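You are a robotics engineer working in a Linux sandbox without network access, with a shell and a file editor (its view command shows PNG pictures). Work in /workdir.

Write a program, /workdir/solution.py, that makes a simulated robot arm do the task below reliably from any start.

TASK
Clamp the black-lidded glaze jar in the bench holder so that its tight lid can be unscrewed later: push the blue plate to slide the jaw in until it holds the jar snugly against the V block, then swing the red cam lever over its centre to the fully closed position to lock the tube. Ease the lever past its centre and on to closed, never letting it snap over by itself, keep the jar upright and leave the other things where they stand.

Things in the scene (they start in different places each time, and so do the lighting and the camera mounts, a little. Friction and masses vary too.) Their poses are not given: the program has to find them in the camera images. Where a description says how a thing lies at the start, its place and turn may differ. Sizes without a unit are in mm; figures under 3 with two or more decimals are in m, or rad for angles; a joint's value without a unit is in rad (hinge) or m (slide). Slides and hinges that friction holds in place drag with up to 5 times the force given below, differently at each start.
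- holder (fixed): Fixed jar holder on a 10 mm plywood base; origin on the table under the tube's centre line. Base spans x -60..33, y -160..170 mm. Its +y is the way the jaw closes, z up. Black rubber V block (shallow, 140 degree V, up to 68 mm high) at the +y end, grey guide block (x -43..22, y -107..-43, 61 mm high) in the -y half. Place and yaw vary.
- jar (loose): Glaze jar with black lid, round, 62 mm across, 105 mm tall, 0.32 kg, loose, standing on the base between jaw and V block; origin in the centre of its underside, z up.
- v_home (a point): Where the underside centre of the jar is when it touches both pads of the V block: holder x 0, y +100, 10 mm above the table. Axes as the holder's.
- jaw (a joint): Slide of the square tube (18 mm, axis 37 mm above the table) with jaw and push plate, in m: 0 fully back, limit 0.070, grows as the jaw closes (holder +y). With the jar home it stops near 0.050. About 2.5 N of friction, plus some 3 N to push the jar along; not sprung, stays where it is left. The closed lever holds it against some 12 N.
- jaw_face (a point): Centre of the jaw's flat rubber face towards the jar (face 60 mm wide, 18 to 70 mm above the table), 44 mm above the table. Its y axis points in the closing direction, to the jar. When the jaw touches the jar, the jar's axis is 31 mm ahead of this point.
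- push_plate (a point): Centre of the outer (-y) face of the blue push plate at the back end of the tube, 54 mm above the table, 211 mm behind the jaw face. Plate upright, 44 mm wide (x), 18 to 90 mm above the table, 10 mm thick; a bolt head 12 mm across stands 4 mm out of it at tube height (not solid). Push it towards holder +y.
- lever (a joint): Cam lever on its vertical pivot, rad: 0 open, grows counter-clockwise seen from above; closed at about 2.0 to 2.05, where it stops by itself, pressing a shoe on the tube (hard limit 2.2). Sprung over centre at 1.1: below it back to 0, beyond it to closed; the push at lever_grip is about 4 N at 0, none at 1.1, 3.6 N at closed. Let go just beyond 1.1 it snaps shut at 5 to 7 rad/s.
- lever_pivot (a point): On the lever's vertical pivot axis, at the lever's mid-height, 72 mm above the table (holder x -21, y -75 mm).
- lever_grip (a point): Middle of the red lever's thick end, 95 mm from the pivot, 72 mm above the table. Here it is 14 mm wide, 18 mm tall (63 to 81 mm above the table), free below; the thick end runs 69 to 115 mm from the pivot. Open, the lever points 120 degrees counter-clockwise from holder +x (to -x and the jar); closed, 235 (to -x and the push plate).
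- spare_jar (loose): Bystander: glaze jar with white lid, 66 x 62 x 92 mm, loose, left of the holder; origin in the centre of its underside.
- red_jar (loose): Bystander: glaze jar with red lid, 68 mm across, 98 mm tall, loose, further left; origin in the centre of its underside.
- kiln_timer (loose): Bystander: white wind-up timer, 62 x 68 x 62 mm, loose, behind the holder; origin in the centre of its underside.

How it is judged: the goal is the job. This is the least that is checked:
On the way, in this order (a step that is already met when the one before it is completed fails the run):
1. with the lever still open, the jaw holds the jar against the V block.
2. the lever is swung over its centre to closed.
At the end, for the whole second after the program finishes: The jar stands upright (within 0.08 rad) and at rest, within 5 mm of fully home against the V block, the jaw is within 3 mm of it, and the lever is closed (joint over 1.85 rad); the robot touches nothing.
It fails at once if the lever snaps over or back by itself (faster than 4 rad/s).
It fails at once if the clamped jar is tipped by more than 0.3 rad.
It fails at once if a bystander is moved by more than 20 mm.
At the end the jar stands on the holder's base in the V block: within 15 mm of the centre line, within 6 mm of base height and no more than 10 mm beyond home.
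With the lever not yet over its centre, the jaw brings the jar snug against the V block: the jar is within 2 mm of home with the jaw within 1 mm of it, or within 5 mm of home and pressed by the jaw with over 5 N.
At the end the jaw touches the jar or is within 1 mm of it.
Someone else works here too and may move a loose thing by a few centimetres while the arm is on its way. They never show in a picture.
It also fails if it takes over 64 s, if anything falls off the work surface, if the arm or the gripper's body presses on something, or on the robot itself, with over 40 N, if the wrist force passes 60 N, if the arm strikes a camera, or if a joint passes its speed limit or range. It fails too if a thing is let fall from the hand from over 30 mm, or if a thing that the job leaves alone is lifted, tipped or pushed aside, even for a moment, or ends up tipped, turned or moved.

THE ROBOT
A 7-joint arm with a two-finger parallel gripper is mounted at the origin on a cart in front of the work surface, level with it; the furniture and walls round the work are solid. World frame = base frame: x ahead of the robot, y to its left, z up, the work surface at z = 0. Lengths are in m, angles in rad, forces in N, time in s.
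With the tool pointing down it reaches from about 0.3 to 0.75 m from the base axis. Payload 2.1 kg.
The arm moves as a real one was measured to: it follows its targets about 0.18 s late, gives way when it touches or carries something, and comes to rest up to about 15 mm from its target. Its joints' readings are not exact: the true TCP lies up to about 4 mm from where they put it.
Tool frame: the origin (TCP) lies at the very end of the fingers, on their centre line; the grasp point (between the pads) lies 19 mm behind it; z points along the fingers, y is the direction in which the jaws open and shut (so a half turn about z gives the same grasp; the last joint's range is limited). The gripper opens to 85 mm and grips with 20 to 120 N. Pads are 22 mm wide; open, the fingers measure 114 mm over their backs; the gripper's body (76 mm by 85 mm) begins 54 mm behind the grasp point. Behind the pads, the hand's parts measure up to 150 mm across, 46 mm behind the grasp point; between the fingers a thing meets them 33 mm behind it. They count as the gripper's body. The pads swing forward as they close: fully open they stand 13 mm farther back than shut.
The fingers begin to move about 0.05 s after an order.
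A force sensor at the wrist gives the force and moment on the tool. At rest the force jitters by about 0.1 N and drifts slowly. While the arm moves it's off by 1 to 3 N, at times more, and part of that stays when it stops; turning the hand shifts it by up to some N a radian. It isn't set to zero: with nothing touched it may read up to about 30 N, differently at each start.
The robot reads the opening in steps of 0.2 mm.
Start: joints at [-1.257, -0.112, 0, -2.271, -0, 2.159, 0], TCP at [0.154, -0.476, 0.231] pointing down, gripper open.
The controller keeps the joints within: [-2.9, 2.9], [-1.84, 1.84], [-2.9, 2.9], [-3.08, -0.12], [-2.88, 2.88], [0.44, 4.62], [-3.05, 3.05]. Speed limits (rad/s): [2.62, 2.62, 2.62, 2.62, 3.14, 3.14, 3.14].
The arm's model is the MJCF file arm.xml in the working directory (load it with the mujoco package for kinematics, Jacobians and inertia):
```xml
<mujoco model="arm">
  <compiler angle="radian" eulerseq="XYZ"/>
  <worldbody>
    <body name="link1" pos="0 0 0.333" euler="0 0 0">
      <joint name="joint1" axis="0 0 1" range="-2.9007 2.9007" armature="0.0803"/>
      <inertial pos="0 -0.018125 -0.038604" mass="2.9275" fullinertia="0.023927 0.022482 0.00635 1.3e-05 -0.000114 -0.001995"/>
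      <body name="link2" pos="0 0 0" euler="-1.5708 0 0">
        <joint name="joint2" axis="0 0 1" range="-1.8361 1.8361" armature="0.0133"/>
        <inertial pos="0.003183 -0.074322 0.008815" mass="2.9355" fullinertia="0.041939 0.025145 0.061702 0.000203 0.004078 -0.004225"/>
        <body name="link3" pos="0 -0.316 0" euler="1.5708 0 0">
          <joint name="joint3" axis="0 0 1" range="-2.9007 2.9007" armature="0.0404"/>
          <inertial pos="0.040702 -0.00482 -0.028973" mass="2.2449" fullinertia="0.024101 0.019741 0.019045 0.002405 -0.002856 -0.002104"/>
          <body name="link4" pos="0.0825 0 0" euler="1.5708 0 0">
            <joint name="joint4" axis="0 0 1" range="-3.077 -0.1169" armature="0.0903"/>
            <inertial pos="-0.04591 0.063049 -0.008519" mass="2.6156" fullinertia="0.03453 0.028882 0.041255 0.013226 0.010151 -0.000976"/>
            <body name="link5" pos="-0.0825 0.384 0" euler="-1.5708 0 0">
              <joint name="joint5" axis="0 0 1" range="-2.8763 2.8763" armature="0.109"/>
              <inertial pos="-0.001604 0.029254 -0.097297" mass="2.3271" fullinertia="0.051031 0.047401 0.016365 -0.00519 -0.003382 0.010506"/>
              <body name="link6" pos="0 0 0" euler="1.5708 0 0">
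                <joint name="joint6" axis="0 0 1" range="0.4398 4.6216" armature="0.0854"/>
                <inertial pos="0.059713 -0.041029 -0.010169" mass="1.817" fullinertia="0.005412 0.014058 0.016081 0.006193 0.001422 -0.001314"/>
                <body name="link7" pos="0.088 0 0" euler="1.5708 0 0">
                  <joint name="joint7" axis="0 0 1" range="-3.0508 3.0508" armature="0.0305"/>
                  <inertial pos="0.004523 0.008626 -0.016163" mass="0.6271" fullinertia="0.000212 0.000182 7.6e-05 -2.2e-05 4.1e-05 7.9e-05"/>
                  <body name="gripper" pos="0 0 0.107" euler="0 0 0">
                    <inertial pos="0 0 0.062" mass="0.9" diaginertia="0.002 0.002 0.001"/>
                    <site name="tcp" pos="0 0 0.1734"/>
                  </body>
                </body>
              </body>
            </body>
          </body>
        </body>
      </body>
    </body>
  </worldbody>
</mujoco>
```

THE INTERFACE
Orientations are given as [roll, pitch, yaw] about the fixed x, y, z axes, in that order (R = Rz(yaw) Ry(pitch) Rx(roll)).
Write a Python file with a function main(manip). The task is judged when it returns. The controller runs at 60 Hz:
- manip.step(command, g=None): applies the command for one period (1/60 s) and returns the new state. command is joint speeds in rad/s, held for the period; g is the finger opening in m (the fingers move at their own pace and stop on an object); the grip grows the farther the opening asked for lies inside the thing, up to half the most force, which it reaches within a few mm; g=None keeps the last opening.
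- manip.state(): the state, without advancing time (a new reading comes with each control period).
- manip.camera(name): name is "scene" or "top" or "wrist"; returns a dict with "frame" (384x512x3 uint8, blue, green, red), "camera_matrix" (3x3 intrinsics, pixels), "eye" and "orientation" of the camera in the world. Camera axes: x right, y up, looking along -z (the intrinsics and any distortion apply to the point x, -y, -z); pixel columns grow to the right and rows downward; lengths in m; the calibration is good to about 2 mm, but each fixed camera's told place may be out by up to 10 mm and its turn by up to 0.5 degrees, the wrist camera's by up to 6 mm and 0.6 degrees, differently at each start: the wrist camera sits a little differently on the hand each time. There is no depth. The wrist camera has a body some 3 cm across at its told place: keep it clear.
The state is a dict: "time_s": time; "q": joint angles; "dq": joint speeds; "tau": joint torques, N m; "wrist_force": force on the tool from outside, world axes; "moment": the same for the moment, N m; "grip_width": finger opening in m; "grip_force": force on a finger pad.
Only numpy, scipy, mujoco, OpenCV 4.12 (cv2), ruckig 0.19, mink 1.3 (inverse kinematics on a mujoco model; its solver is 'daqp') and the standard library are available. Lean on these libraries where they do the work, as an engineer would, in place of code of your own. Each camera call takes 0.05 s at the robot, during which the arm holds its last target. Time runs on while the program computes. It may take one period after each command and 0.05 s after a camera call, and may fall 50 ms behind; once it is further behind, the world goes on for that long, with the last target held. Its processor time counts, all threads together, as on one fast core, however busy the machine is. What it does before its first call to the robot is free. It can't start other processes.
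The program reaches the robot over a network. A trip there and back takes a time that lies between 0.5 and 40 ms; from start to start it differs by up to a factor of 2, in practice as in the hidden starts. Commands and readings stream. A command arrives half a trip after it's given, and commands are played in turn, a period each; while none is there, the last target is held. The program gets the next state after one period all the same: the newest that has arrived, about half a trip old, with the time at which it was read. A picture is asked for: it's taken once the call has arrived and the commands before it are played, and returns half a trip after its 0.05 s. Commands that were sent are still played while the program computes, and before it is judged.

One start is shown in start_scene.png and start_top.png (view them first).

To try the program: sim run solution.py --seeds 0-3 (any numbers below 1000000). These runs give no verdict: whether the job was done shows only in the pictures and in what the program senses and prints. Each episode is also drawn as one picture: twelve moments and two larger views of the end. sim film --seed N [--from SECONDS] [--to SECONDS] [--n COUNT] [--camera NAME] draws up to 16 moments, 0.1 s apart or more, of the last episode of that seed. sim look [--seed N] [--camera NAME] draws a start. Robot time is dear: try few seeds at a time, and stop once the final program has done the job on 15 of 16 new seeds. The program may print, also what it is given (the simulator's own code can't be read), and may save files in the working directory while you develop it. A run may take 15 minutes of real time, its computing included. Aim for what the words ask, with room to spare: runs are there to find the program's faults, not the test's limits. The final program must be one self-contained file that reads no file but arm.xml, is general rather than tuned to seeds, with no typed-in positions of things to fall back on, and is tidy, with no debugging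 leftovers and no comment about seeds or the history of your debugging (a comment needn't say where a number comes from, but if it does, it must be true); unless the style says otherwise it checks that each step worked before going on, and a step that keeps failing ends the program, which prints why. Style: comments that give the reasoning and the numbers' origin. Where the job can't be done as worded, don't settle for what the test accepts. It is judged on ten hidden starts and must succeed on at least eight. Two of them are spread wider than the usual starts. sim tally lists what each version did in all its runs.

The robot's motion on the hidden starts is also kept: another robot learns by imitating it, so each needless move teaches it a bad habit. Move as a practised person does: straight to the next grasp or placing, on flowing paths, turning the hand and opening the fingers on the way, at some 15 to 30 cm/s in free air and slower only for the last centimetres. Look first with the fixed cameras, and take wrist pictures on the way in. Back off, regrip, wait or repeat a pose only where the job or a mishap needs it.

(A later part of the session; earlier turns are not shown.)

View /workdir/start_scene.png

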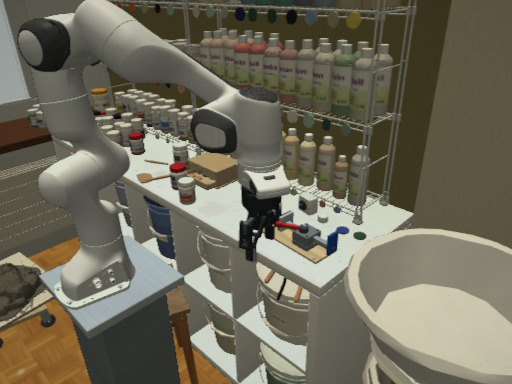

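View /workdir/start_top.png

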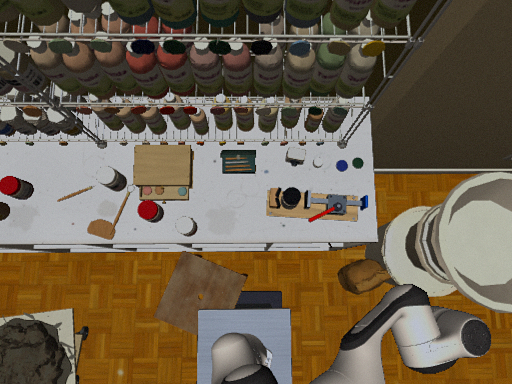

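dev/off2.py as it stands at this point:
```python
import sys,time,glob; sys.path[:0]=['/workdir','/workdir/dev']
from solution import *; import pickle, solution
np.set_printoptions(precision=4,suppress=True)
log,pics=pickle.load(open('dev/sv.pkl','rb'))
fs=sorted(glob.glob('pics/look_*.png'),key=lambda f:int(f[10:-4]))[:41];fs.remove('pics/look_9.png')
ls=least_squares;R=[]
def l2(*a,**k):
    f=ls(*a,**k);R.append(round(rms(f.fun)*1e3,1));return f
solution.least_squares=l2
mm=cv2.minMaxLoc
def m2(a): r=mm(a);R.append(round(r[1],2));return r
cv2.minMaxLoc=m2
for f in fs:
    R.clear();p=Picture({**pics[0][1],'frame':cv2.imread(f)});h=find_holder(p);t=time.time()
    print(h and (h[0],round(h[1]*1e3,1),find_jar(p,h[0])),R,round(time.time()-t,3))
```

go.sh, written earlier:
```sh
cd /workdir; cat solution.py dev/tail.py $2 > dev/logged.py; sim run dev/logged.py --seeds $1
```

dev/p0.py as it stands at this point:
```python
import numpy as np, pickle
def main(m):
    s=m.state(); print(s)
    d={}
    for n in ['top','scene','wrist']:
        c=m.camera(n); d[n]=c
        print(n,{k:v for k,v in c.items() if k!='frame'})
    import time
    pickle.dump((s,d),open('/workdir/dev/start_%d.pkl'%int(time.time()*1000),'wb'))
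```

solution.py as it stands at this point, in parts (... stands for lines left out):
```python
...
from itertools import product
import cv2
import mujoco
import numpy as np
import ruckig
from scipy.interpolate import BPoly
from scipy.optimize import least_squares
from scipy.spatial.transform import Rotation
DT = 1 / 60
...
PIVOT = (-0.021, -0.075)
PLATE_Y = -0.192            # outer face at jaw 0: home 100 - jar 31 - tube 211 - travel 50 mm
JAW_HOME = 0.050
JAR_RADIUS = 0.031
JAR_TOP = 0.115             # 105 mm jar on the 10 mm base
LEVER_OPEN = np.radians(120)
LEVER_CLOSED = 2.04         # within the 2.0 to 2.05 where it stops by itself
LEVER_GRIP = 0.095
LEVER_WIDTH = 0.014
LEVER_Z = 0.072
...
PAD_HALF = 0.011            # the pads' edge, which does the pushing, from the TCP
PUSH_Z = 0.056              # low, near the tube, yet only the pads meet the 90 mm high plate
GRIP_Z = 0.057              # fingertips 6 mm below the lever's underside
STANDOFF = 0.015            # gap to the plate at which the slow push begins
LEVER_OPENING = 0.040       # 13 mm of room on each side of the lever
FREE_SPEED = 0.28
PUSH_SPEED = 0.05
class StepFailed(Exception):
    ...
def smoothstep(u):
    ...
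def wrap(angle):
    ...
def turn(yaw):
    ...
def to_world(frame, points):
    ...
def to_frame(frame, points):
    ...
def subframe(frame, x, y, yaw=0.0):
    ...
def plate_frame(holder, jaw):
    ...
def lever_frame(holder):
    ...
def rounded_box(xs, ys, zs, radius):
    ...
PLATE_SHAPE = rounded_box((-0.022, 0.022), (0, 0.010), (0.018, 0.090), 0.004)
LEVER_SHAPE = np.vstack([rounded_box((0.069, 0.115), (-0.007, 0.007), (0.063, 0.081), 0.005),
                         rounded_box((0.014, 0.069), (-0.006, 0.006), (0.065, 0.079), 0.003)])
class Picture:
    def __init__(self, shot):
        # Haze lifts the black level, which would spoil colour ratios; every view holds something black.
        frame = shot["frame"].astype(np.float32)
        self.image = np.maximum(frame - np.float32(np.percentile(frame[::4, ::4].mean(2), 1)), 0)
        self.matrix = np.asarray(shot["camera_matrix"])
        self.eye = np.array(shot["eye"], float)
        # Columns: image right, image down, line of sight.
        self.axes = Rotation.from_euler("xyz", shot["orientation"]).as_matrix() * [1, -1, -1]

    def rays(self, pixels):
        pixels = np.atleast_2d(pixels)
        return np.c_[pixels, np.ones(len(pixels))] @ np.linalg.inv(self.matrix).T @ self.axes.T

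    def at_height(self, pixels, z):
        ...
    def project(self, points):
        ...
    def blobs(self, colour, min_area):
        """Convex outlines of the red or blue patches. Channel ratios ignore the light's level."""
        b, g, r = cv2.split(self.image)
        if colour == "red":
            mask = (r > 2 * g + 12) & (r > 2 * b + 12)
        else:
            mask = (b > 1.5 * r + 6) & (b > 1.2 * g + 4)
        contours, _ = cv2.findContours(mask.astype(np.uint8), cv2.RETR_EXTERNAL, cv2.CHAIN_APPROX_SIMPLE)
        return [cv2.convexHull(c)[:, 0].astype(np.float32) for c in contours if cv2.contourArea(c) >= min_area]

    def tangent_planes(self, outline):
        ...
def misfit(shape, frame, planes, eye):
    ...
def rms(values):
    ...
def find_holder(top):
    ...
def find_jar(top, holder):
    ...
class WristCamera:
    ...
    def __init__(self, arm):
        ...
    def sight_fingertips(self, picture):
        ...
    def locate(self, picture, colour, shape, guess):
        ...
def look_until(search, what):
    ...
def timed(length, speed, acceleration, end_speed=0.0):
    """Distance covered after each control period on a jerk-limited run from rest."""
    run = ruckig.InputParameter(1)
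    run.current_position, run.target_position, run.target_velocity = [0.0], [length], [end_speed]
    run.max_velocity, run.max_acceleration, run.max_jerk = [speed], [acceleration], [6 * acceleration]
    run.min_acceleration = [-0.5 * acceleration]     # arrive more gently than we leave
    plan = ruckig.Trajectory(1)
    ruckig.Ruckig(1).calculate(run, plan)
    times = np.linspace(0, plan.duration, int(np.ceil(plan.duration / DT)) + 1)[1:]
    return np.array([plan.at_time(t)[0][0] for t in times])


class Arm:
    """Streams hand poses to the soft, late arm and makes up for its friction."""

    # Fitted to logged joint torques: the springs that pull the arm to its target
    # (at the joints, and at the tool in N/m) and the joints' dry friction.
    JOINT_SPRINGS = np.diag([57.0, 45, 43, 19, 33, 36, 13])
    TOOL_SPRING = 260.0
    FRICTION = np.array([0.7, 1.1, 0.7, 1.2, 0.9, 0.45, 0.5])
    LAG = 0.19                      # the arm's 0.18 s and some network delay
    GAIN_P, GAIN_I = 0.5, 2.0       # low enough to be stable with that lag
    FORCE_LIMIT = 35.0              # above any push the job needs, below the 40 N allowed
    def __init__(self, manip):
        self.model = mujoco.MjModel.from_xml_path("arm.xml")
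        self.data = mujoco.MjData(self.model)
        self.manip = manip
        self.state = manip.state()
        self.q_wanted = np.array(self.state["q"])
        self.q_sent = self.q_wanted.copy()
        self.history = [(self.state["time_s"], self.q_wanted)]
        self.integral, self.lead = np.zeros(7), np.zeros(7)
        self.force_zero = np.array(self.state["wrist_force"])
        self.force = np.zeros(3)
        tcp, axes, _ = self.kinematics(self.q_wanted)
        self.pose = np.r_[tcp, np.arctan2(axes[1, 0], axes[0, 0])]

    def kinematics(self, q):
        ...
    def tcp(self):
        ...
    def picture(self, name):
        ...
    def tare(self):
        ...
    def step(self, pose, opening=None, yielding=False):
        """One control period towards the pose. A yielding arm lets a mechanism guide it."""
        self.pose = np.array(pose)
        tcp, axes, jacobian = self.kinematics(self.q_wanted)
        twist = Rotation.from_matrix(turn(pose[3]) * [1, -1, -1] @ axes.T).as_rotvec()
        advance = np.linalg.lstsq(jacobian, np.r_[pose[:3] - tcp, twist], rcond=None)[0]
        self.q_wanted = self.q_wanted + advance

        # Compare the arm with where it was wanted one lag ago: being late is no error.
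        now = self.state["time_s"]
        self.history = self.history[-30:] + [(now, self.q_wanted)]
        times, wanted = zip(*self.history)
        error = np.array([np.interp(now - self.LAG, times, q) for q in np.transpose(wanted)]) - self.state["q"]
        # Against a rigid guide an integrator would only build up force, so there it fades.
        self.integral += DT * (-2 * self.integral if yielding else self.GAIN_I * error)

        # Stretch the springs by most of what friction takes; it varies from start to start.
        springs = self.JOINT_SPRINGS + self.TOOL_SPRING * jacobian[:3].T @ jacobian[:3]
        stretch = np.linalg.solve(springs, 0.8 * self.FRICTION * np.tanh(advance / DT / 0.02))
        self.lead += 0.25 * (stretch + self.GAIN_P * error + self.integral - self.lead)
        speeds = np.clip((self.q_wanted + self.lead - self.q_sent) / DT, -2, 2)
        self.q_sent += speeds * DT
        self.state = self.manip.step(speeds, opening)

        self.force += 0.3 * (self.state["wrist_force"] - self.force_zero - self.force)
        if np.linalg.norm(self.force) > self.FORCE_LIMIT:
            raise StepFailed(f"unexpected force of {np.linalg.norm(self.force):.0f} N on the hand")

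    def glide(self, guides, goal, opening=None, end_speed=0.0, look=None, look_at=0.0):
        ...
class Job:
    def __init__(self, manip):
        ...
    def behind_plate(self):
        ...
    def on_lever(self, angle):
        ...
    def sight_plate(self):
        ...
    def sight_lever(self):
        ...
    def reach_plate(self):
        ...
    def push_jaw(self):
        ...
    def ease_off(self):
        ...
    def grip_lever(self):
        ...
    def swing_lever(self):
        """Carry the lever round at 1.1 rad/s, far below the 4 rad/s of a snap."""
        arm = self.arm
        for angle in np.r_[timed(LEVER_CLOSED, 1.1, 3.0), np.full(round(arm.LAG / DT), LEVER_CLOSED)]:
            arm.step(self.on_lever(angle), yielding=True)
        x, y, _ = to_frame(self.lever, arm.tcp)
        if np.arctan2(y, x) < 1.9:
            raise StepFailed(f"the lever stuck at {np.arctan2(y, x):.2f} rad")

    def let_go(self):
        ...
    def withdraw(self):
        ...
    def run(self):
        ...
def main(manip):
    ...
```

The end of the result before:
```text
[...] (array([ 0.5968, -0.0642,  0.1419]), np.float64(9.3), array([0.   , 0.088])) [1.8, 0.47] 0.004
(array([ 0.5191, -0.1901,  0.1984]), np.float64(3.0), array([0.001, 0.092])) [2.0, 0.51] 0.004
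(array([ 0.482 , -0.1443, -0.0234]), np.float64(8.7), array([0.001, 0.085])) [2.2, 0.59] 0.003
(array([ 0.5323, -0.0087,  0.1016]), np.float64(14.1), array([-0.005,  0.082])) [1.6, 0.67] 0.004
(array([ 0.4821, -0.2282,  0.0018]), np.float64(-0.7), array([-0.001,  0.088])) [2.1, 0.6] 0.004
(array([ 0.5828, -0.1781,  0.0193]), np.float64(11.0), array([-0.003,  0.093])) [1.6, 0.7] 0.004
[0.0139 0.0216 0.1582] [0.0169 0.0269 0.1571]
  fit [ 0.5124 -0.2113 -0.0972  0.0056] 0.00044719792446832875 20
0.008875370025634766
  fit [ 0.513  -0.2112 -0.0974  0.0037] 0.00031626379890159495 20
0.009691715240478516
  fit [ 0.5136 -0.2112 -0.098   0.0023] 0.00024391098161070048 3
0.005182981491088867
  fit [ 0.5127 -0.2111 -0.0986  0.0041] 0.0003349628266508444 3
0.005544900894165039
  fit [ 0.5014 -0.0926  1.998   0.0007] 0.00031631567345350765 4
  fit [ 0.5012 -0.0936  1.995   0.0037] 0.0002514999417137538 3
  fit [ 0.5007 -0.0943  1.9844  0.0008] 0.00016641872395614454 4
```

```bash
cd /workdir; sed -i 's/^JAR_TOP = .*/LID_Z = 0.107               # halfway up the lid of the 105 mm jar on the 10 mm base/; s/\[JAR_TOP\]/[LID_Z]/' solution.py
cat > dev/an.py <<'E'
import sys,glob,os; sys.path[:0]=['/workdir','/workdir/dev']
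from solution import *; import pickle, lib
np.set_printoptions(precision=1,suppress=True,linewidth=200)
fs=sorted(glob.glob('/workdir/dev/r*.pkl'),key=os.path.getmtime)[-int(sys.argv[1]):]
rows=[]
for f in fs:
    L=pickle.load(open(f,'rb')); print('==',f[13:],' '.join(f'{n}@{t:.1f}' for n,t,*_ in L['marks']))
    tops=[Picture(c) for n,s,c in L['pics'] if n=='top']; h,j=find_holder(tops[0])
    print(' holder',h*1e3,round(j*1e3,1),'jar',[None if (x:=find_jar(t,h)) is None else (x*1e3).round().tolist() for t in tops])
    i0=0;o=[]
    for n,t,i,v in L['marks']:
        if i>i0: o.append(f"{n}:{max(np.linalg.norm(l[3]) for l in L['log'][i0:i]):.0f}")
        i0=i
    print(' maxF',*o)
    if len(sys.argv)>2 and f==fs[-1]:
        for i in range(0,len(L['log']),int(sys.argv[2])):
            s,pose,qs,F=L['log'][i];p,R,J=lib.fk(s['q']);d=L['log'][max(0,i-11)][1]
            print(f"{s['time_s']:.2f}",to_frame(h,p)*1e3,'v%.0f'%(np.linalg.norm(J[:3]@s['dq'])*1e3),'e',(p-d[:3])*1e3,np.degrees(Rotation.from_matrix(R@lib.down(d[3]).T).as_rotvec()),'F',F,round(s['grip_width']*1e3,1),round(s['grip_force']))
    w=[c['frame'] for n,s,c in L['pics'] if n=='wrist'][1:]; w=(w+[w[-1]]*3)[:3]
    u,v=tops[-1].project(to_world(h,[0,0,.05]))[0].astype(int)
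    w.append(cv2.resize(L['pics'][-2][2]['frame'][v-48:v+48,u-64:u+64],None,fx=4,fy=4,interpolation=cv2.INTER_CUBIC));rows.append(np.hstack(w))
im=np.vstack(rows);k=min(1,1800/len(im));cv2.imwrite('/workdir/dev/a.png',cv2.resize(im,None,fx=k*.75,fy=k*.75,interpolation=cv2.INTER_AREA))
E
sh dev/go.sh 0-1; python3 dev/an.py 2 6
```

View /workdir/dev/a.png

```text
seed 0: ran (13.64 s)
  peaks (forces smoothed over 0.04 s; joint_speed as a share of its limit): {'wrist_N': 29.32, 'joint_speed': 0.48}
  printed:
    Jar clamped: jaw at 48.6 mm, lever at 1.99 rad.
    tip corr mm [ 3.1  5.4 -1.1]
    r57695
seed 1: ran (4.14 s)
  peaks (forces smoothed over 0.04 s; joint_speed as a share of its limit): {'wrist_N': 1.71, 'joint_speed': 0.24}
  printed:
    Stopped: cannot see the push plate.
    tip corr mm [-2.9  4.7 -0.5]
    r86820
seed 0 drawn, picture: /workdir/pics/film_4_0.png
seed 1 drawn, picture: /workdir/pics/film_4_1.png
2 run
== r86820.pkl __init__@0.1 sight_plate@2.2 sight_plate@2.3 sight_plate@2.4
 holder [554.8 -88.4 198.5] 10.0 jar [[-2.0, 89.0], [-2.0, 89.0]]
 maxF sight_plate:2
== r57695.pkl __init__@0.1 sight_plate@2.0 reach_plate@2.6 push_jaw@4.7 ease_off@5.0 sight_lever@6.2 grip_lever@7.6 swing_lever@10.3 let_go@10.7 withdraw@11.8
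 holder [ 535.3  -22.9 -101.3] -1.7 jar [[1.0, 89.0], [2.0, 103.0]]
 maxF sight_plate:3 reach_plate:3 push_jaw:25 ease_off:29 sight_lever:21 grip_lever:6 swing_lever:10 let_go:9 withdraw:7
0.15 [-333.  -489.3  232.2] v0 e [-0. -0. -0.] [-0.1 -0.  -0. ] F [0. 0. 0.] 85.5 0
0.25 [-333.  -489.3  232.2] v1 e [ 0. -0.  0.] [-0.1 -0.   0. ] F [-0.   0.  -0.1] 81.0 0
0.35 [-333.  -489.3  232.2] v2 e [ 0. -0. -0.] [-0.1 -0.  -0. ] F [-0.  -0.  -0.1] 67.5 0
0.45 [-331.9 -488.7  232.1] v26 e [-0.1 -0.3  0.1] [-0.1 -0.  -0.3] F [-0.5 -0.1  0.2] 52.8 0
0.55 [-327.9 -486.1  231.4] v74 e [-1.  -1.2 -0.2] [-0.   0.1 -0.6] F [-0.8 -0.2 -0.2] 37.5 0
0.65 [-319.5 -480.1  229.8] v139 e [-2.2 -2.3 -0.6] [ 0.1  0.2 -0.7] F [-1.5 -0.2 -0.4] 21.5 0
0.75 [-304.9 -470.   227.7] v217 e [-2.1 -2.9 -0.9] [ 0.2  0.2 -0.6] F [-2.1 -0.9  0.1] 6.0 0
0.85 [-284.7 -455.5  225.1] v280 e [-0.8 -2.7 -0.8] [ 0.2  0.1 -0.4] F [-2.4 -1.   0.3] 0.0 0
0.95 [-261.2 -437.7  221.5] v310 e [ 1.2 -1.4 -1. ] [0.3 0.  0. ] F [-1.1 -1.  -0.7] 0.0 0
1.05 [-237.7 -418.4  217.1] v302 e [ 2.7  1.1 -1.3] [0.3 0.1 0.4] F [ 0.3 -0.2 -0.2] 0.0 0
1.15 [-215.6 -399.9  213.8] v277 e [2.9 3.1 0. ] [0.1 0.2 0.5] F [ 0.3  0.8 -0.3] 0.0 0
1.25 [-194.2 -383.1  211.1] v272 e [2.3 3.4 2.6] [-0.1  0.2  0.8] F [ 1.   0.4 -0.3] 0.0 0
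1.35 [-173.4 -365.9  206.2] v279 e [1.4 4.3 3.6] [-0.3  0.2  1. ] F [-0.8 -0.1 -0. ] 0.0 0
1.45 [-152.9 -348.   198.6] v284 e [0.2 6.1 2.8] [-0.3  0.   1.1] F [ 0.5  0.1 -0.4] 0.0 0
1.55 [-132.8 -330.8  189.5] v276 e [-1.1  7.3  1.4] [-0.3 -0.   1. ] F [ 0.7  0.7 -0.2] 0.0 0
1.65 [-112.6 -315.3  179.7] v271 e [-2.2  7.   0.6] [-0.2 -0.   0.7] F [0.6 0.5 0.8] 0.0 0
1.75 [ -92.1 -300.9  169.4] v271 e [-2.6  5.9  0.5] [-0.3  0.   0.5] F [1.3 0.4 0.2] 0.0 0
1.85 [ -71.6 -287.1  157.8] v274 e [-2.6  4.6  0.9] [-0.3  0.   0.2] F [ 0.6  0.2 -0.1] 0.0 0
1.95 [ -52.  -273.4  144.3] v273 e [-2.3  3.8  1.5] [-0.2  0.   0. ] F [ 2.2 -0.5  0.6] 0.0 0
2.12 [ -25.3 -253.6  116.9] v192 e [  8.6  10.1 -10.7] [ 0.1  0.1 -0.6] F [ 2.5  0.2 -0.2] 0.0 0
2.23 [ -16.8 -247.8  103.9] v151 e [ 3.7  6.4 -8. ] [ 0.4  0.1 -0.9] F [ 0.8 -0.2 -0.2] 0.0 0
2.33 [  -9.8 -243.5   91.5] v145 e [ 1.2  2.5 -4.8] [ 0.4  0.1 -0.9] F [ 1.7 -0.1  0.7] 0.0 0
2.42 [  -5.6 -238.6   78.9] v140 e [-0.   0.4 -2.9] [ 0.3  0.1 -0.8] F [ 1.8 -0.8 -0. ] 0.0 0
2.52 [  -2.9 -232.6   66.9] v133 e [ 0.3  0.2 -2.4] [ 0.3  0.1 -0.6] F [ 0.7 -0.7 -0.6] 0.0 0
2.62 [  -0.3 -225.2   57.1] v118 e [ 2.3  1.1 -3.1] [ 0.3  0.1 -0.3] F [ 0.8 -1.  -0.4] 0.0 0
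2.73 [   1.3 -217.    51.9] v78 e [ 4.   2.3 -4.5] [ 0.4 -0.  -0.3] F [ 0.3  0.7 -0.6] 0.0 0
2.83 [   2.2 -210.9   51. ] v49 e [ 5.   3.1 -5. ] [ 0.4 -0.1 -0.4] F [ 0.5  1.  -0.4] 0.0 0
2.92 [   2.6 -207.    51.7] v35 e [ 5.2  2.  -4.3] [ 0.4 -0.1 -0.5] F [0.5 0.3 0.2] 0.0 0
3.02 [   1.9 -204.    53.3] v34 e [ 4.4 -0.  -2.7] [ 0.2 -0.1 -0.5] F [0.2 0.1 0.5] 0.0 0
3.12 [   1.  -201.6   54.7] v6 e [ 3.2 -2.5 -1.3] [ 0.  -0.1 -0.5] F [ 1.2 -2.  -1.7] -0.0 3
3.23 [   1.1 -201.5   54.8] v2 e [ 2.8 -7.4 -1.2] [-0.1 -0.4 -0.6] F [ 1.1 -5.8 -2.6] -0.0 4
3.33 [   1.1 -201.4   54.8] v1 e [  2.3 -12.3  -1.2] [-0.2 -0.5 -0.6] F [ 1.6 -8.3 -3.1] -0.0 5
3.42 [   1.1 -200.6   54.9] v22 e [  1.9 -16.5  -1.1] [-0.4 -0.6 -0.7] F [  1.7 -10.5  -3.2] -0.0 5
3.52 [   1.1 -196.5   54.9] v62 e [  1.8 -17.3  -1.1] [-0.4 -0.6 -0.6] F [  2.  -10.9  -3.3] -0.0 5
3.62 [   0.9 -188.7   54.8] v94 e [  1.9 -14.5  -1.2] [-0.4 -0.4 -0.5] F [  2.  -11.2  -3.8] -0.0 6
3.73 [   0.8 -178.8   54.8] v100 e [ 2.3 -9.6 -1.2] [-0.3 -0.3 -0.3] F [  2.1 -11.5  -3.9] -0.0 5
3.83 [   0.6 -169.6   54.8] v83 e [ 2.6 -5.4 -1.2] [-0.3 -0.3 -0.2] F [  3.  -11.   -4.2] -0.0 5
3.92 [   0.6 -162.4   54.8] v60 e [ 2.7 -3.2 -1.2] [-0.2 -0.3 -0.1] F [  3.9 -10.4  -4.8] -0.0 5
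4.03 [   0.5 -157.6   54.8] v39 e [ 2.6 -3.4 -1.2] [-0.2 -0.3 -0.1] F [  4.  -10.3  -5. ] -0.0 6
4.12 [   0.5 -154.    54.8] v34 e [ 2.4 -4.8 -1.2] [-0.2 -0.3 -0.2] F [  4.5 -11.   -4.8] -0.0 6
4.22 [   0.4 -150.9   54.8] v28 e [ 2.3 -5.5 -1.2] [-0.2 -0.3 -0.2] F [  4.4 -11.4  -4.7] -0.0 6
4.33 [   0.4 -150.4   54.8] v1 e [ 2.1 -7.5 -1.2] [-0.2 -0.3 -0.3] F [  5.1 -14.5  -6.9] -0.0 7
4.42 [   0.4 -150.3   54.8] v1 e [  1.8 -10.   -1.2] [-0.2 -0.3 -0.4] F [  5.  -15.3  -6.6] -0.0 8
4.53 [   0.3 -150.2   54.8] v1 e [  1.6 -12.3  -1.2] [-0.2 -0.3 -0.5] F [  5.1 -17.3  -7.1] -0.0 9
4.62 [   0.3 -150.1   54.8] v1 e [  1.3 -14.7  -1.2] [-0.3 -0.3 -0.5] F [  5.3 -19.7  -7.8] -0.0 11
4.72 [   0.4 -150.    54.9] v1 e [  1.1 -17.1  -1.1] [-0.5 -0.3 -0.5] F [  5.5 -22.6  -8.6] -0.0 12
4.83 [   0.3 -149.8   54.9] v1 e [  0.8 -19.5  -1.1] [-0.6 -0.3 -0.5] F [  5.7 -25.6  -9.5] -0.0 13
4.92 [   0.3 -150.1   54.9] v1 e [  0.5 -22.3  -1.1] [-0.6 -0.3 -0.5] F [  6.2 -24.9  -9.5] -0.0 10
5.03 [   0.3 -150.7   54.9] v3 e [  1.3 -14.1  -1.1] [-0.6 -0.3 -0.5] F [  6.8 -15.8  -8. ] -0.0 5
5.12 [   0.6 -151.    55. ] v5 e [ 2.9 -0.9 -1. ] [-0.6 -0.3 -0.2] F [ 3.2 -6.4 -1.8] 7.0 2
5.22 [   0.7 -151.2   55.2] v5 e [ 3.3  1.5 -0.9] [-0.6 -0.4 -0.2] F [ 2.3 -3.2 -0.1] 22.0 1
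5.33 [  -1.  -151.3   55.9] v31 e [ 1.7  2.5 -1.8] [-0.2 -0.1 -0.1] F [ 0.9 -0.5 -0.1] 37.0 0
5.42 [  -3.1 -152.5   60. ] v72 e [-0.1  3.7 -4.2] [0.3 0.1 0. ] F [ 0.1  1.  -0.7] 40.0 0
5.53 [  -4.  -154.2   70. ] v135 e [-0.1  3.1 -6.8] [0.5 0.2 0.1] F [-0.3 -0.  -0.3] 40.0 0
5.62 [  -4.1 -152.    86.7] v204 e [ 2.9  0.2 -7.7] [0.6 0.1 0. ] F [-0.2 -0.1  0.1] 40.0 0
5.72 [  -5.8 -140.6  107.3] v275 e [ 7.6 -3.2 -5.2] [ 0.6 -0.1 -0.2] F [ 0.6 -1.6  1.2] 40.0 0
5.83 [ -11.7 -118.3  126.5] v324 e [10.6 -3.1  0.3] [ 0.5 -0.2 -0.5] F [ 1.  -2.2  2. ] 40.0 0
5.92 [-22.4 -89.7 139.5] v336 e [10.1  0.9  5.2] [ 0.3 -0.2 -0.5] F [ 0.6 -1.5  2.5] 40.0 0
6.03 [-37.6 -60.  143.4] v334 e [5.1 5.4 6.2] [-0.   0.  -0.4] F [0.8 1.1 3. ] 40.0 0
6.12 [-54.3 -34.5 139.9] v277 e [-2.1  6.8  4.6] [-0.4  0.5 -0.3] F [-0.4  2.3  2.1] 40.0 0
6.30 [-74.1  -5.4 122. ] v168 e [-13.2  15.6  -6.5] [-0.9  0.6  0.9] F [-2.6  2.1  1. ] 40.0 0
6.40 [-79.7   0.8 113.1] v91 e [-13.8   5.6  -3.9] [-0.7  0.5  0.6] F [-2.6  1.5  0.5] 40.0 0
6.50 [-80.4   2.9 104.2] v102 e [-11.4  -1.8   1.9] [-0.7  0.2  0.9] F [-2.5  1.2  0.7] 40.0 0
6.60 [-79.4   3.8  93. ] v123 e [-8.3 -4.5  5.1] [-0.7 -0.   0.8] F [-2.6  0.6  0.7] 40.0 0
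6.70 [-78.6   4.4  80.1] v134 e [-6.  -4.6  4.1] [-0.5  0.   0.6] F [-0.8  0.9  0.9] 40.0 0
6.80 [-79.1   5.5  67. ] v125 e [-5.3 -3.1  0.1] [-0.1  0.2  0.3] F [-1.3  0.6  0.5] 40.0 0
6.90 [-80.1   7.   56.3] v89 e [-6.  -1.4 -4.4] [0.3 0.4 0.1] F [-1.   0.9  0.9] 40.0 0
7.00 [-80.9   8.5  50.3] v35 e [-6.7  0.2 -7.3] [0.6 0.5 0.1] F [-1.5  1.1  0.3] 40.0 0
7.10 [-80.4   9.3  49.8] v28 e [-6.   0.9 -7.2] [0.7 0.5 0.2] F [-1.7  1.   0.2] 40.0 0
7.20 [-77.1  10.2  51.7] v41 e [-2.7  1.5 -5.3] [0.7 0.1 0.2] F [-1.7  1.5  0.9] 37.2 0
7.30 [-74.2  10.9  53.5] v26 e [ 0.3  1.9 -3.5] [ 0.6 -0.2  0.3] F [-1.5  1.4  0.4] 29.2 0
7.40 [-72.8  11.1  54.4] v6 e [ 1.7  2.  -2.6] [ 0.6 -0.3  0.3] F [-1.2  1.2  0.6] 20.0 0
7.50 [-74.3  10.1  54.5] v12 e [ 0.1  1.1 -2.5] [0.5 0.  0.3] F [-4.4  1.6  2.9] 13.2 45
7.60 [-74.2  10.1  54.7] v1 e [ 0.3  1.1 -2.3] [ 0.5 -0.   0.3] F [-1.5  1.3 -1.6] 13.0 60
7.70 [-74.2  10.2  54.7] v1 e [ 0.2  1.1 -2.3] [ 0.5 -0.   0.2] F [-1.1  1.2 -2.5] 13.0 60
7.80 [-74.2  10.1  54.7] v0 e [ 0.3  1.1 -2.3] [ 0.5 -0.   0.2] F [-0.9  1.1 -2.7] 13.0 60
7.90 [-74.2  10.1  54.7] v1 e [ 0.5  1.3 -2.3] [ 0.5 -0.   0.1] F [-0.9  1.  -2.6] 13.0 60
8.00 [-74.7   9.9  54.6] v19 e [ 1.7  1.9 -2.4] [ 0.4  0.  -0.5] F [-0.6  0.5 -2.2] 13.0 60
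8.10 [-77.9   7.8  54.5] v57 e [ 2.5  2.3 -2.5] [ 0.2  0.2 -1. ] F [-1.9  1.2 -0.1] 13.0 60
8.20 [-83.6   3.8  54.5] v81 e [ 3.   2.7 -2.5] [ 0.1  0.3 -1.5] F [-2.6  1.1  0.2] 13.0 60
8.30 [-90.6  -2.1  54.5] v100 e [ 3.4  3.3 -2.5] [ 0.2  0.3 -2.1] F [-2.3  1.3  0.4] 13.0 60
8.40 [-97.9  -9.6  54.5] v109 e [ 3.   3.6 -2.5] [ 0.3  0.3 -2.3] F [-3.1  0.4  0.8] 13.0 60
8.50 [-104.7  -18.3   54.4] v112 e [ 2.3  3.4 -2.6] [ 0.3  0.3 -2.1] F [-3.7  1.4  0.8] 13.0 60
8.60 [-110.4  -27.7   54.4] v108 e [ 1.7  3.1 -2.6] [ 0.3  0.2 -2. ] F [-2.8  2.  -0.6] 13.0 60
8.70 [-115.   -37.5   54.4] v108 e [ 1.2  3.  -2.6] [ 0.2  0.2 -2. ] F [-2.8  0.3 -1.4] 13.0 60
8.80 [-118.4  -47.7   54.4] v109 e [ 0.8  2.8 -2.6] [ 0.2  0.3 -2. ] F [-1.8  1.1 -0.7] 13.0 60
8.90 [-120.6  -58.4   54.3] v110 e [ 0.5  2.4 -2.7] [ 0.1  0.3 -1.8] F [-5.5  1.1 -0.6] 13.0 60
9.00 [-121.9  -69.6   54.3] v114 e [-0.1  1.7 -2.7] [ 0.1  0.4 -1.5] F [-8.7 -0.3  4.2] 13.0 60
9.10 [-121.8  -80.5   54.6] v101 e [-0.4  1.2 -2.4] [ 0.2  0.3 -1.3] F [-3.  -2.2 -4. ] 13.0 59
9.20 [-120.4  -91.1   54.6] v108 e [-0.5  0.9 -2.4] [ 0.2  0.2 -1.3] F [-1.2 -2.9 -6.4] 13.0 59
9.30 [-117.9 -101.5   54.5] v107 e [-0.6  0.6 -2.5] [ 0.1  0.1 -1.2] F [-1.3 -3.4 -6.8] 13.0 59
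9.40 [-114.2 -111.6   54.5] v107 e [-0.7  0.3 -2.5] [-0.  -0.1 -1.2] F [-1.9 -3.9 -6.1] 13.0 59
9.50 [-109.5 -121.1   54.5] v105 e [-0.8  0.  -2.5] [-0.1 -0.2 -1.2] F [-1.9 -4.6 -5.5] 13.0 59
9.60 [-104.  -129.9   54.6] v100 e [-0.9 -0.1 -2.4] [-0.1 -0.2 -1.3] F [-1.3 -5.2 -6.4] 13.0 59
9.70 [ -98.1 -137.3   54.6] v89 e [-0.8 -0.5 -2.4] [-0.1 -0.2 -1.2] F [-0.9 -6.3 -5.6] 13.0 59
9.80 [ -92.3 -143.4   54.6] v77 e [-0.5 -1.1 -2.4] [-0.1 -0.2 -0.9] F [-2.  -6.4 -6.2] 13.0 59
9.90 [ -87.2 -148.    54.6] v60 e [-0.1 -1.6 -2.4] [-0.1 -0.2 -0.6] F [-2.4 -7.1 -5.8] 13.0 59
10.00 [ -83.4 -151.1   54.7] v39 e [-0.1 -1.7 -2.3] [-0.1 -0.1 -0.5] F [-3.6 -6.3 -5.3] 13.0 59
10.10 [ -80.9 -153.    54.8] v27 e [-0.4 -1.6 -2.2] [-0.  -0.1 -0.6] F [-3.1 -6.4 -5. ] 13.0 59
10.20 [ -79.4 -154.    54.8] v9 e [-0.5 -1.5 -2.2] [-0.  -0.1 -0.7] F [-3.5 -6.6 -4.3] 13.0 60
10.30 [ -79.3 -154.1   54.8] v1 e [-1.  -1.2 -2.2] [-0.  -0.1 -0.9] F [-3.3 -6.6 -4. ] 13.0 60
10.40 [ -79.3 -154.1   54.8] v1 e [-1.  -1.2 -2.2] [-0.  -0.1 -0.9] F [-3.3 -6.7 -4. ] 13.0 60
10.50 [ -79.3 -154.1   54.8] v7 e [-1.  -1.1 -2.2] [-0.  -0.1 -0.9] F [-3.1 -6.6 -4.1] 13.8 24
10.60 [ -79.  -153.1   54.9] v17 e [-0.6 -0.1 -2.1] [ 0.  -0.1 -0.8] F [-4.8 -4.1 -0.3] 22.0 0
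10.70 [ -78.6 -151.7   55. ] v11 e [-0.   1.1 -2. ] [ 0.  -0.1 -0.7] F [-4.5 -3.6  0.8] 32.5 0
10.80 [ -78.5 -151.4   55. ] v2 e [ 0.1  1.5 -2. ] [ 0.  -0.1 -0.6] F [-4.8 -3.5  0.8] 39.5 0
10.90 [ -78.5 -151.4   55. ] v1 e [ 0.1  1.5 -2. ] [ 0.  -0.1 -0.6] F [-4.9 -3.5  0.6] 40.0 0
11.00 [ -78.4 -151.3   55.2] v7 e [ 0.2  1.5 -2.1] [ 0.  -0.1 -0.3] F [-4.7 -3.5  0.4] 40.0 0
11.10 [ -78.3 -150.8   57.2] v37 e [ 0.4  2.  -3.4] [ 0.1 -0.1  0. ] F [-4.5 -3.6 -0.2] 40.0 0
11.20 [ -78.  -150.4   63.6] v95 e [ 0.7  2.5 -5.9] [ 0.4 -0.1  0.1] F [-5.5 -3.2 -0.9] 40.0 0
11.30 [ -76.2 -151.    76.2] v158 e [ 2.4  1.6 -7.1] [ 0.6 -0.1 -0.1] F [-5.4 -3.1 -0.5] 40.0 0
11.40 [ -74.  -152.3   93.5] v187 e [ 4.5  0.1 -5.1] [ 0.6 -0.1 -0.1] F [-5.2 -4.1 -0.2] 40.0 0
11.50 [ -73.1 -152.8  111.8] v174 e [ 5.3 -0.5 -0.4] [ 0.3 -0.2 -0. ] F [-4.5 -4.2 -0.8] 40.0 0
11.60 [ -74.4 -153.1  127.1] v132 e [ 4.  -0.7  4.3] [-0.1 -0.2  0.1] F [-4.8 -3.5  0.4] 40.0 0
11.70 [ -76.5 -153.7  137.7] v81 e [ 1.9 -1.   7.2] [-0.4 -0.2  0.1] F [-4.8 -4.   1.8] 40.0 0
```

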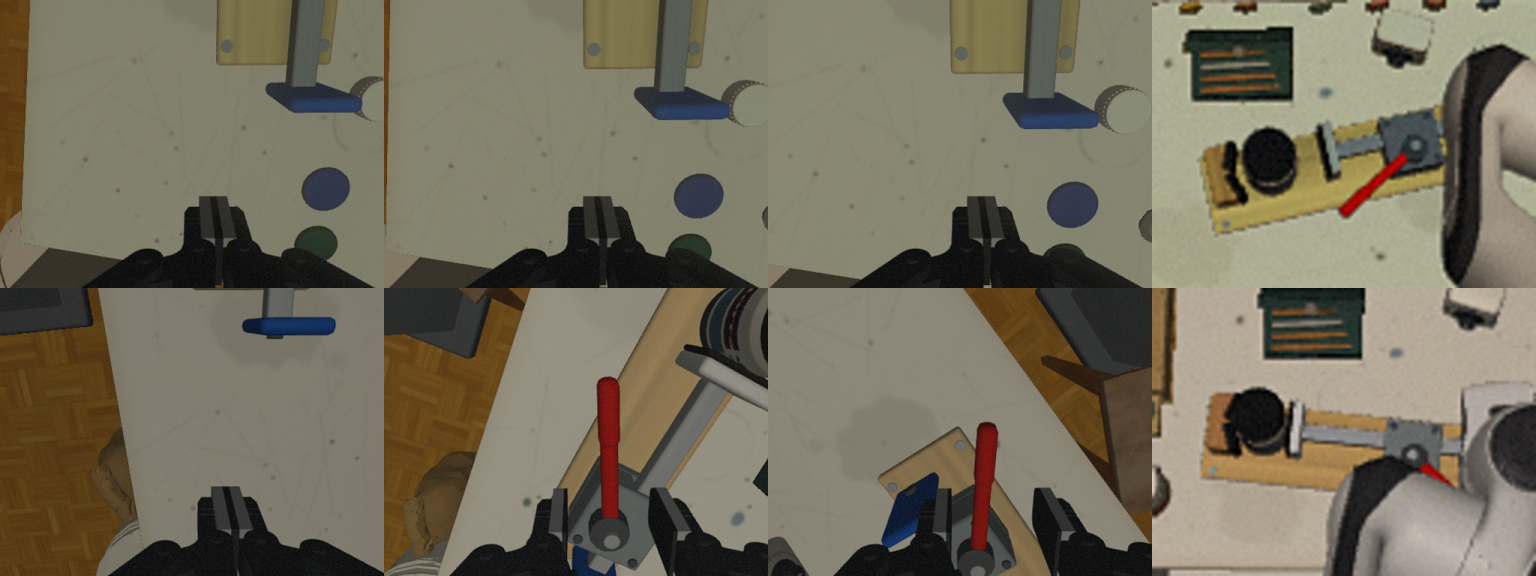

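```bash
cd /workdir; python3 - <<'E'
s=open('solution.py').read()
def rep(a,b):
    global s
    assert s.count(a)==1,a
    s=s.replace(a,b)
def between(a,b,new):
    global s
    i=s.index(a);j=s.index(b,i);s=s[:i]+new+s[j:]
between('        # Haze lifts','        self.matrix','''        # Haze and tinted light would spoil colour ratios. Every view holds something
        # black and much of the white bench, so these are scaled to 0 and 1.
        sample = shot["frame"][::6, ::6].reshape(-1, 3)
        lightness = sample.min(1)
        black = np.percentile(sample.mean(1), 1)
        white = np.median(sample[lightness >= np.percentile(lightness, 85)], axis=0)
        self.image = np.maximum(shot["frame"] - np.float32(black), 0) / np.float32(white - black)
''')
rep("(r > 2 * g + 12) & (r > 2 * b + 12)","(r > 1.8 * g + 0.07) & (r > 1.8 * b + 0.07)")
rep("(b > 1.5 * r + 6) & (b > 1.2 * g + 4)","(b > 1.4 * r + 0.05) & (b > 1.2 * g + 0.03)")
rep("patches. Channel ratios ignore the light's level.","patches. Channel ratios ignore shading.")
between('    LAG = 0.19','    GAIN_P','''    DELAY, SMOOTHING = 0.09, 0.10   # its lag of about 0.19 s, as a dead time and a time constant
''')
rep('''        self.history = [(self.state["time_s"], self.q_wanted)]
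''','''        self.history = [(self.state["time_s"], self.q_wanted)]
        self.smooth_speed = np.zeros(7)
''')
between('        # Compare the arm with','        # Against a rigid','''        # Compare the arm with where its lag alone would put it: being late is no error.
        now = self.state["time_s"]
        then, smooth = self.history[-1]
        smooth = self.q_wanted + (smooth - self.q_wanted) * np.exp((then - now) / self.SMOOTHING)
        self.history = self.history[-20:] + [(now, smooth)]
        times, expected = zip(*self.history)
        error = np.array([np.interp(now - self.DELAY, times, q) for q in np.transpose(expected)]) - self.state["q"]
''')
between('        # Stretch the springs','        self.lead +=','''        # Stretch the springs by most of what friction and inertia take; both vary from start to start.
        acceleration, inertial = (advance / DT - self.smooth_speed) / self.SMOOTHING, np.zeros(7)
        self.smooth_speed += acceleration * DT
        mujoco.mj_forward(self.model, self.data)
        mujoco.mj_mulM(self.model, self.data, inertial, acceleration)
        springs = self.JOINT_SPRINGS + self.TOOL_SPRING * jacobian[:3].T @ jacobian[:3]
        stretch = np.linalg.solve(springs, self.KF * self.FRICTION * np.tanh(advance / DT / 0.02) + self.KM * inertial)
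''')
rep("    FORCE_LIMIT =","    KF, KM = 0.8, 0.5\n    FORCE_LIMIT =")
rep("round(arm.LAG / DT)","round(0.2 / DT)")
open('solution.py','w').write(s)
E
cat > dev/tune.py <<'E'
import sys; sys.path[:0]=['/workdir','/workdir/dev']
from solution import *; import pickle, lib
L=pickle.load(open('dev/r57695.pkl','rb'))['log']
class Fake:
    def __init__(s,q,fs=1,d=3):
        s.m=mujoco.MjModel.from_xml_path('arm.xml');s.m.opt.gravity[:]=0;s.m.opt.timestep=DT/6
        s.m.dof_frictionloss[:]=np.array([.75,1.14,.7,1.24,1,.44,.52])*fs;s.m.dof_damping[:]=[10.3,7.8,7.4,5.4,4.1,6,2.1]
        s.m.dof_solimp[:,:2]=.99
        s.d=mujoco.MjData(s.m);s.d.qpos[:]=q;s.Q=[q.copy()]*(d+1);s.n=d+1
    def state(s): return dict(time_s=s.d.time,q=s.d.qpos.copy(),wrist_force=np.zeros(3))
    def step(s,v,g=None):
        s.Q.append(s.Q[-1]+v*DT);J=lib.fk(s.d.qpos)[2];A=J[:3].T@J[:3];K=Arm.JOINT_SPRINGS+250*A+2*J[3:].T@J[3:]
        for _ in range(6):
            s.d.qfrc_applied[:]=K@(s.Q[-s.n]-s.d.qpos)-26*A@s.d.qvel;mujoco.mj_step(s.m,s.d)
        return s.state()
T=np.array([l[0]['time_s'] for l in L])
segs=[(0,np.searchsorted(T,3.05)),(np.searchsorted(T,5.15),np.searchsorted(T,7.4)),(np.searchsorted(T,10.7),len(L))]
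for d in (2,3,4):
    f=Fake(L[0][0]['q'],1,d);e=[]
    for i in range(1,segs[0][1]):
        for _ in range(round((T[i]-T[i-1])/DT)-1 if T[i]-T[i-1]>.04 else 0): f.step(np.zeros(7))
        e.append(lib.fk(f.step((L[i][2]-L[i-1][2])/DT)['q'])[0]-lib.fk(L[i][0]['q'])[0])
    print('replay',d,rms(e)*1e3)
for KM,KF,P,I,DL in product((0,.4,.8),(.8,),(.5,),(0.7,2),(.07,.09,.11)):
    Arm.KM,Arm.KF,Arm.GAIN_P,Arm.GAIN_I,Arm.DELAY=KM,KF,P,I,DL;o=[]
    for fs,d in((1,3),(.7,4),(1.3,2)):
      for a,b in segs:
        f=Fake(L[a][0]['q'],fs,d);arm=Arm(f);off=arm.pose-L[a][1];ref=np.array([l[1]+off for l in L[a:b]]);X=[]
        for i in range(a,b):
            if i>a and T[i]-T[i-1]>.04:
                for _ in range(4): arm.state=f.step(np.zeros(7))
            arm.step(ref[i-a]);X.append(arm.tcp)
        for _ in range(20): arm.step(ref[-1]);X.append(arm.tcp)
        R=cv2.resize(ref[:,:3],(3,len(ref)*6));dist=np.linalg.norm(np.array(X)[:,None]-R,axis=2).min(1)
        o.append([dist.max(),dist[-80:].max(),np.linalg.norm(X[-1]-ref[-1,:3])])
    print(KM,KF,P,I,DL,(np.mean(o,0)*1e3).round(1),(np.max(o,0)*1e3).round(1))
E
python3 dev/tune.py; python3 dev/off2.py | sed 's/np.float64//; s/array//g' | cut -c30-
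```

```text
replay 2 3.376936045953466
replay 3 1.8246534698237558
replay 4 1.6694007623163234
0 0.8 0.5 0.7 0.07 [7.2 5.6 2.9] [12.3  9.2  5.1]
0 0.8 0.5 0.7 0.09 [6.8 4.8 2.5] [12.1  7.5  4.6]
0 0.8 0.5 0.7 0.11 [6.5 4.3 2.6] [12.   6.5  5.1]
0 0.8 0.5 2 0.07 [8.2 7.1 3.3] [13.9 13.6  6.2]
0 0.8 0.5 2 0.09 [7.3 5.6 2.8] [12.6 10.8  6.2]
0 0.8 0.5 2 0.11 [6.8 5.1 2.7] [12.1  8.   6.3]
0.4 0.8 0.5 0.7 0.07 [6.1 4.3 2.7] [11.1  6.1  4.2]
0.4 0.8 0.5 0.7 0.09 [5.9 4.1 2.6] [11.   5.9  4.2]
0.4 0.8 0.5 0.7 0.11 [5.8 4.4 3.1] [11.1  6.6  5.3]
0.4 0.8 0.5 2 0.07 [6.7 5.4 3.1] [11.2  9.5  5.8]
0.4 0.8 0.5 2 0.09 [6.2 4.8 2.8] [10.9  7.5  5.3]
0.4 0.8 0.5 2 0.11 [5.9 5.1 3.1] [10.8  8.8  6.1]
0.8 0.8 0.5 0.7 0.07 [5.5 4.5 3. ] [10.5  6.7  4.6]
0.8 0.8 0.5 0.7 0.09 [5.5 4.7 3.3] [10.6  7.7  5.3]
0.8 0.8 0.5 0.7 0.11 [5.7 5.2 3.9] [10.9  8.8  5.9]
0.8 0.8 0.5 2 0.07 [5.8 5.  2.9] [10.3  8.1  5.5]
0.8 0.8 0.5 2 0.09 [5.6 5.3 2.8] [10.4  9.5  4.8]
0.8 0.8 0.5 2 0.11 [6.  6.  3.1] [11.2 11.2  5.2]
), (-2.4), ([0.002, 0.088])) [1.3, 0.62] 0.005
), (7.8), ([-0.002,  0.091])) [1.5, 0.74] 0.004
), (4.3), ([-0.004,  0.082])) [2.1, 0.62] 0.004
), (9.4), ([-0.004,  0.091])) [8.1, 1.7, 0.63] 0.004
), (8.6), ([-0.003,  0.095])) [1.2, 0.57] 0.004
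), (7.8), ([-0.004,  0.082])) [2.0, 0.76] 0.004
), (16.3), ([-0.003,  0.089])) [2.2, 0.5] 0.004
), (2.1), ([0.003, 0.091])) [1.4, 0.68] 0.004
), (7.9), ([-0.001,  0.084])) [2.1, 0.71] 0.004
), (4.3), ([0.001, 0.082])) [1.9, 0.72] 0.004

), (8.2), ([-0.003,  0.093])) [1.0, 7.9, 0.73] 0.004
), (11.7), ([-0.004,  0.091])) [2.3, 0.54] 0.003
), (10.8), ([-0.002,  0.093])) [2.2, 0.47] 0.004
), (0.8), ([0.002, 0.091])) [1.7, 0.75] 0.004
), (12.7), ([0.001, 0.09 ])) [1.5, 0.48] 0.004
), (14.3), ([0.001, 0.081])) [2.4, 0.72] 0.004
), (6.6), ([0.   , 0.092])) [1.6, 0.52] 0.004
), (14.9), ([0.   , 0.085])) [2.2, 0.61] 0.004
), (11.0), ([-0.003,  0.085])) [2.3, 0.65] 0.004
), (5.7), ([0.003, 0.092])) [2.3, 0.73] 0.004
), (13.9), ([-0.003,  0.092])) [2.1, 0.39] 0.004
), (3.3), ([0.002, 0.081])) [1.9, 0.73] 0.004
), (11.1), ([-0.004,  0.087])) [1.8, 0.76] 0.004
), (3.1), ([-0.008,  0.094])) [4.3, 0.52] 0.004
), (19.2), ([0.   , 0.082])) [2.0, 0.53] 0.004
), (5.9), ([-0.001,  0.087])) [1.9, 0.65] 0.004
), (7.4), ([-0.005,  0.084])) [2.3, 0.66] 0.004
), (12.9), ([0.002, 0.088])) [1.7, 0.68] 0.004
), (13.3), ([-0.003,  0.083])) [1.9, 0.74] 0.004
), (14.4), ([-0.005,  0.088])) [1.6, 8.7, 0.62] 0.004
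), (20.7), ([-0.005,  0.094])) [1.7, 0.54] 0.004
), (11.3), ([0.002, 0.091])) [2.0, 0.72] 0.004
), (0.3), ([0.   , 0.086])) [1.7, 0.72] 0.004
), (9.2), ([0.001, 0.088])) [1.8, 0.49] 0.004
), (3.0), ([0.002, 0.092])) [2.0, 0.53] 0.004
), (8.5), ([0.002, 0.085])) [2.1, 0.61] 0.004
), (14.1), ([-0.004,  0.083])) [1.6, 0.68] 0.004
), (-0.9), ([0.   , 0.087])) [2.1, 0.62] 0.004
), (11.0), ([-0.001,  0.093])) [1.6, 0.7] 0.004
```

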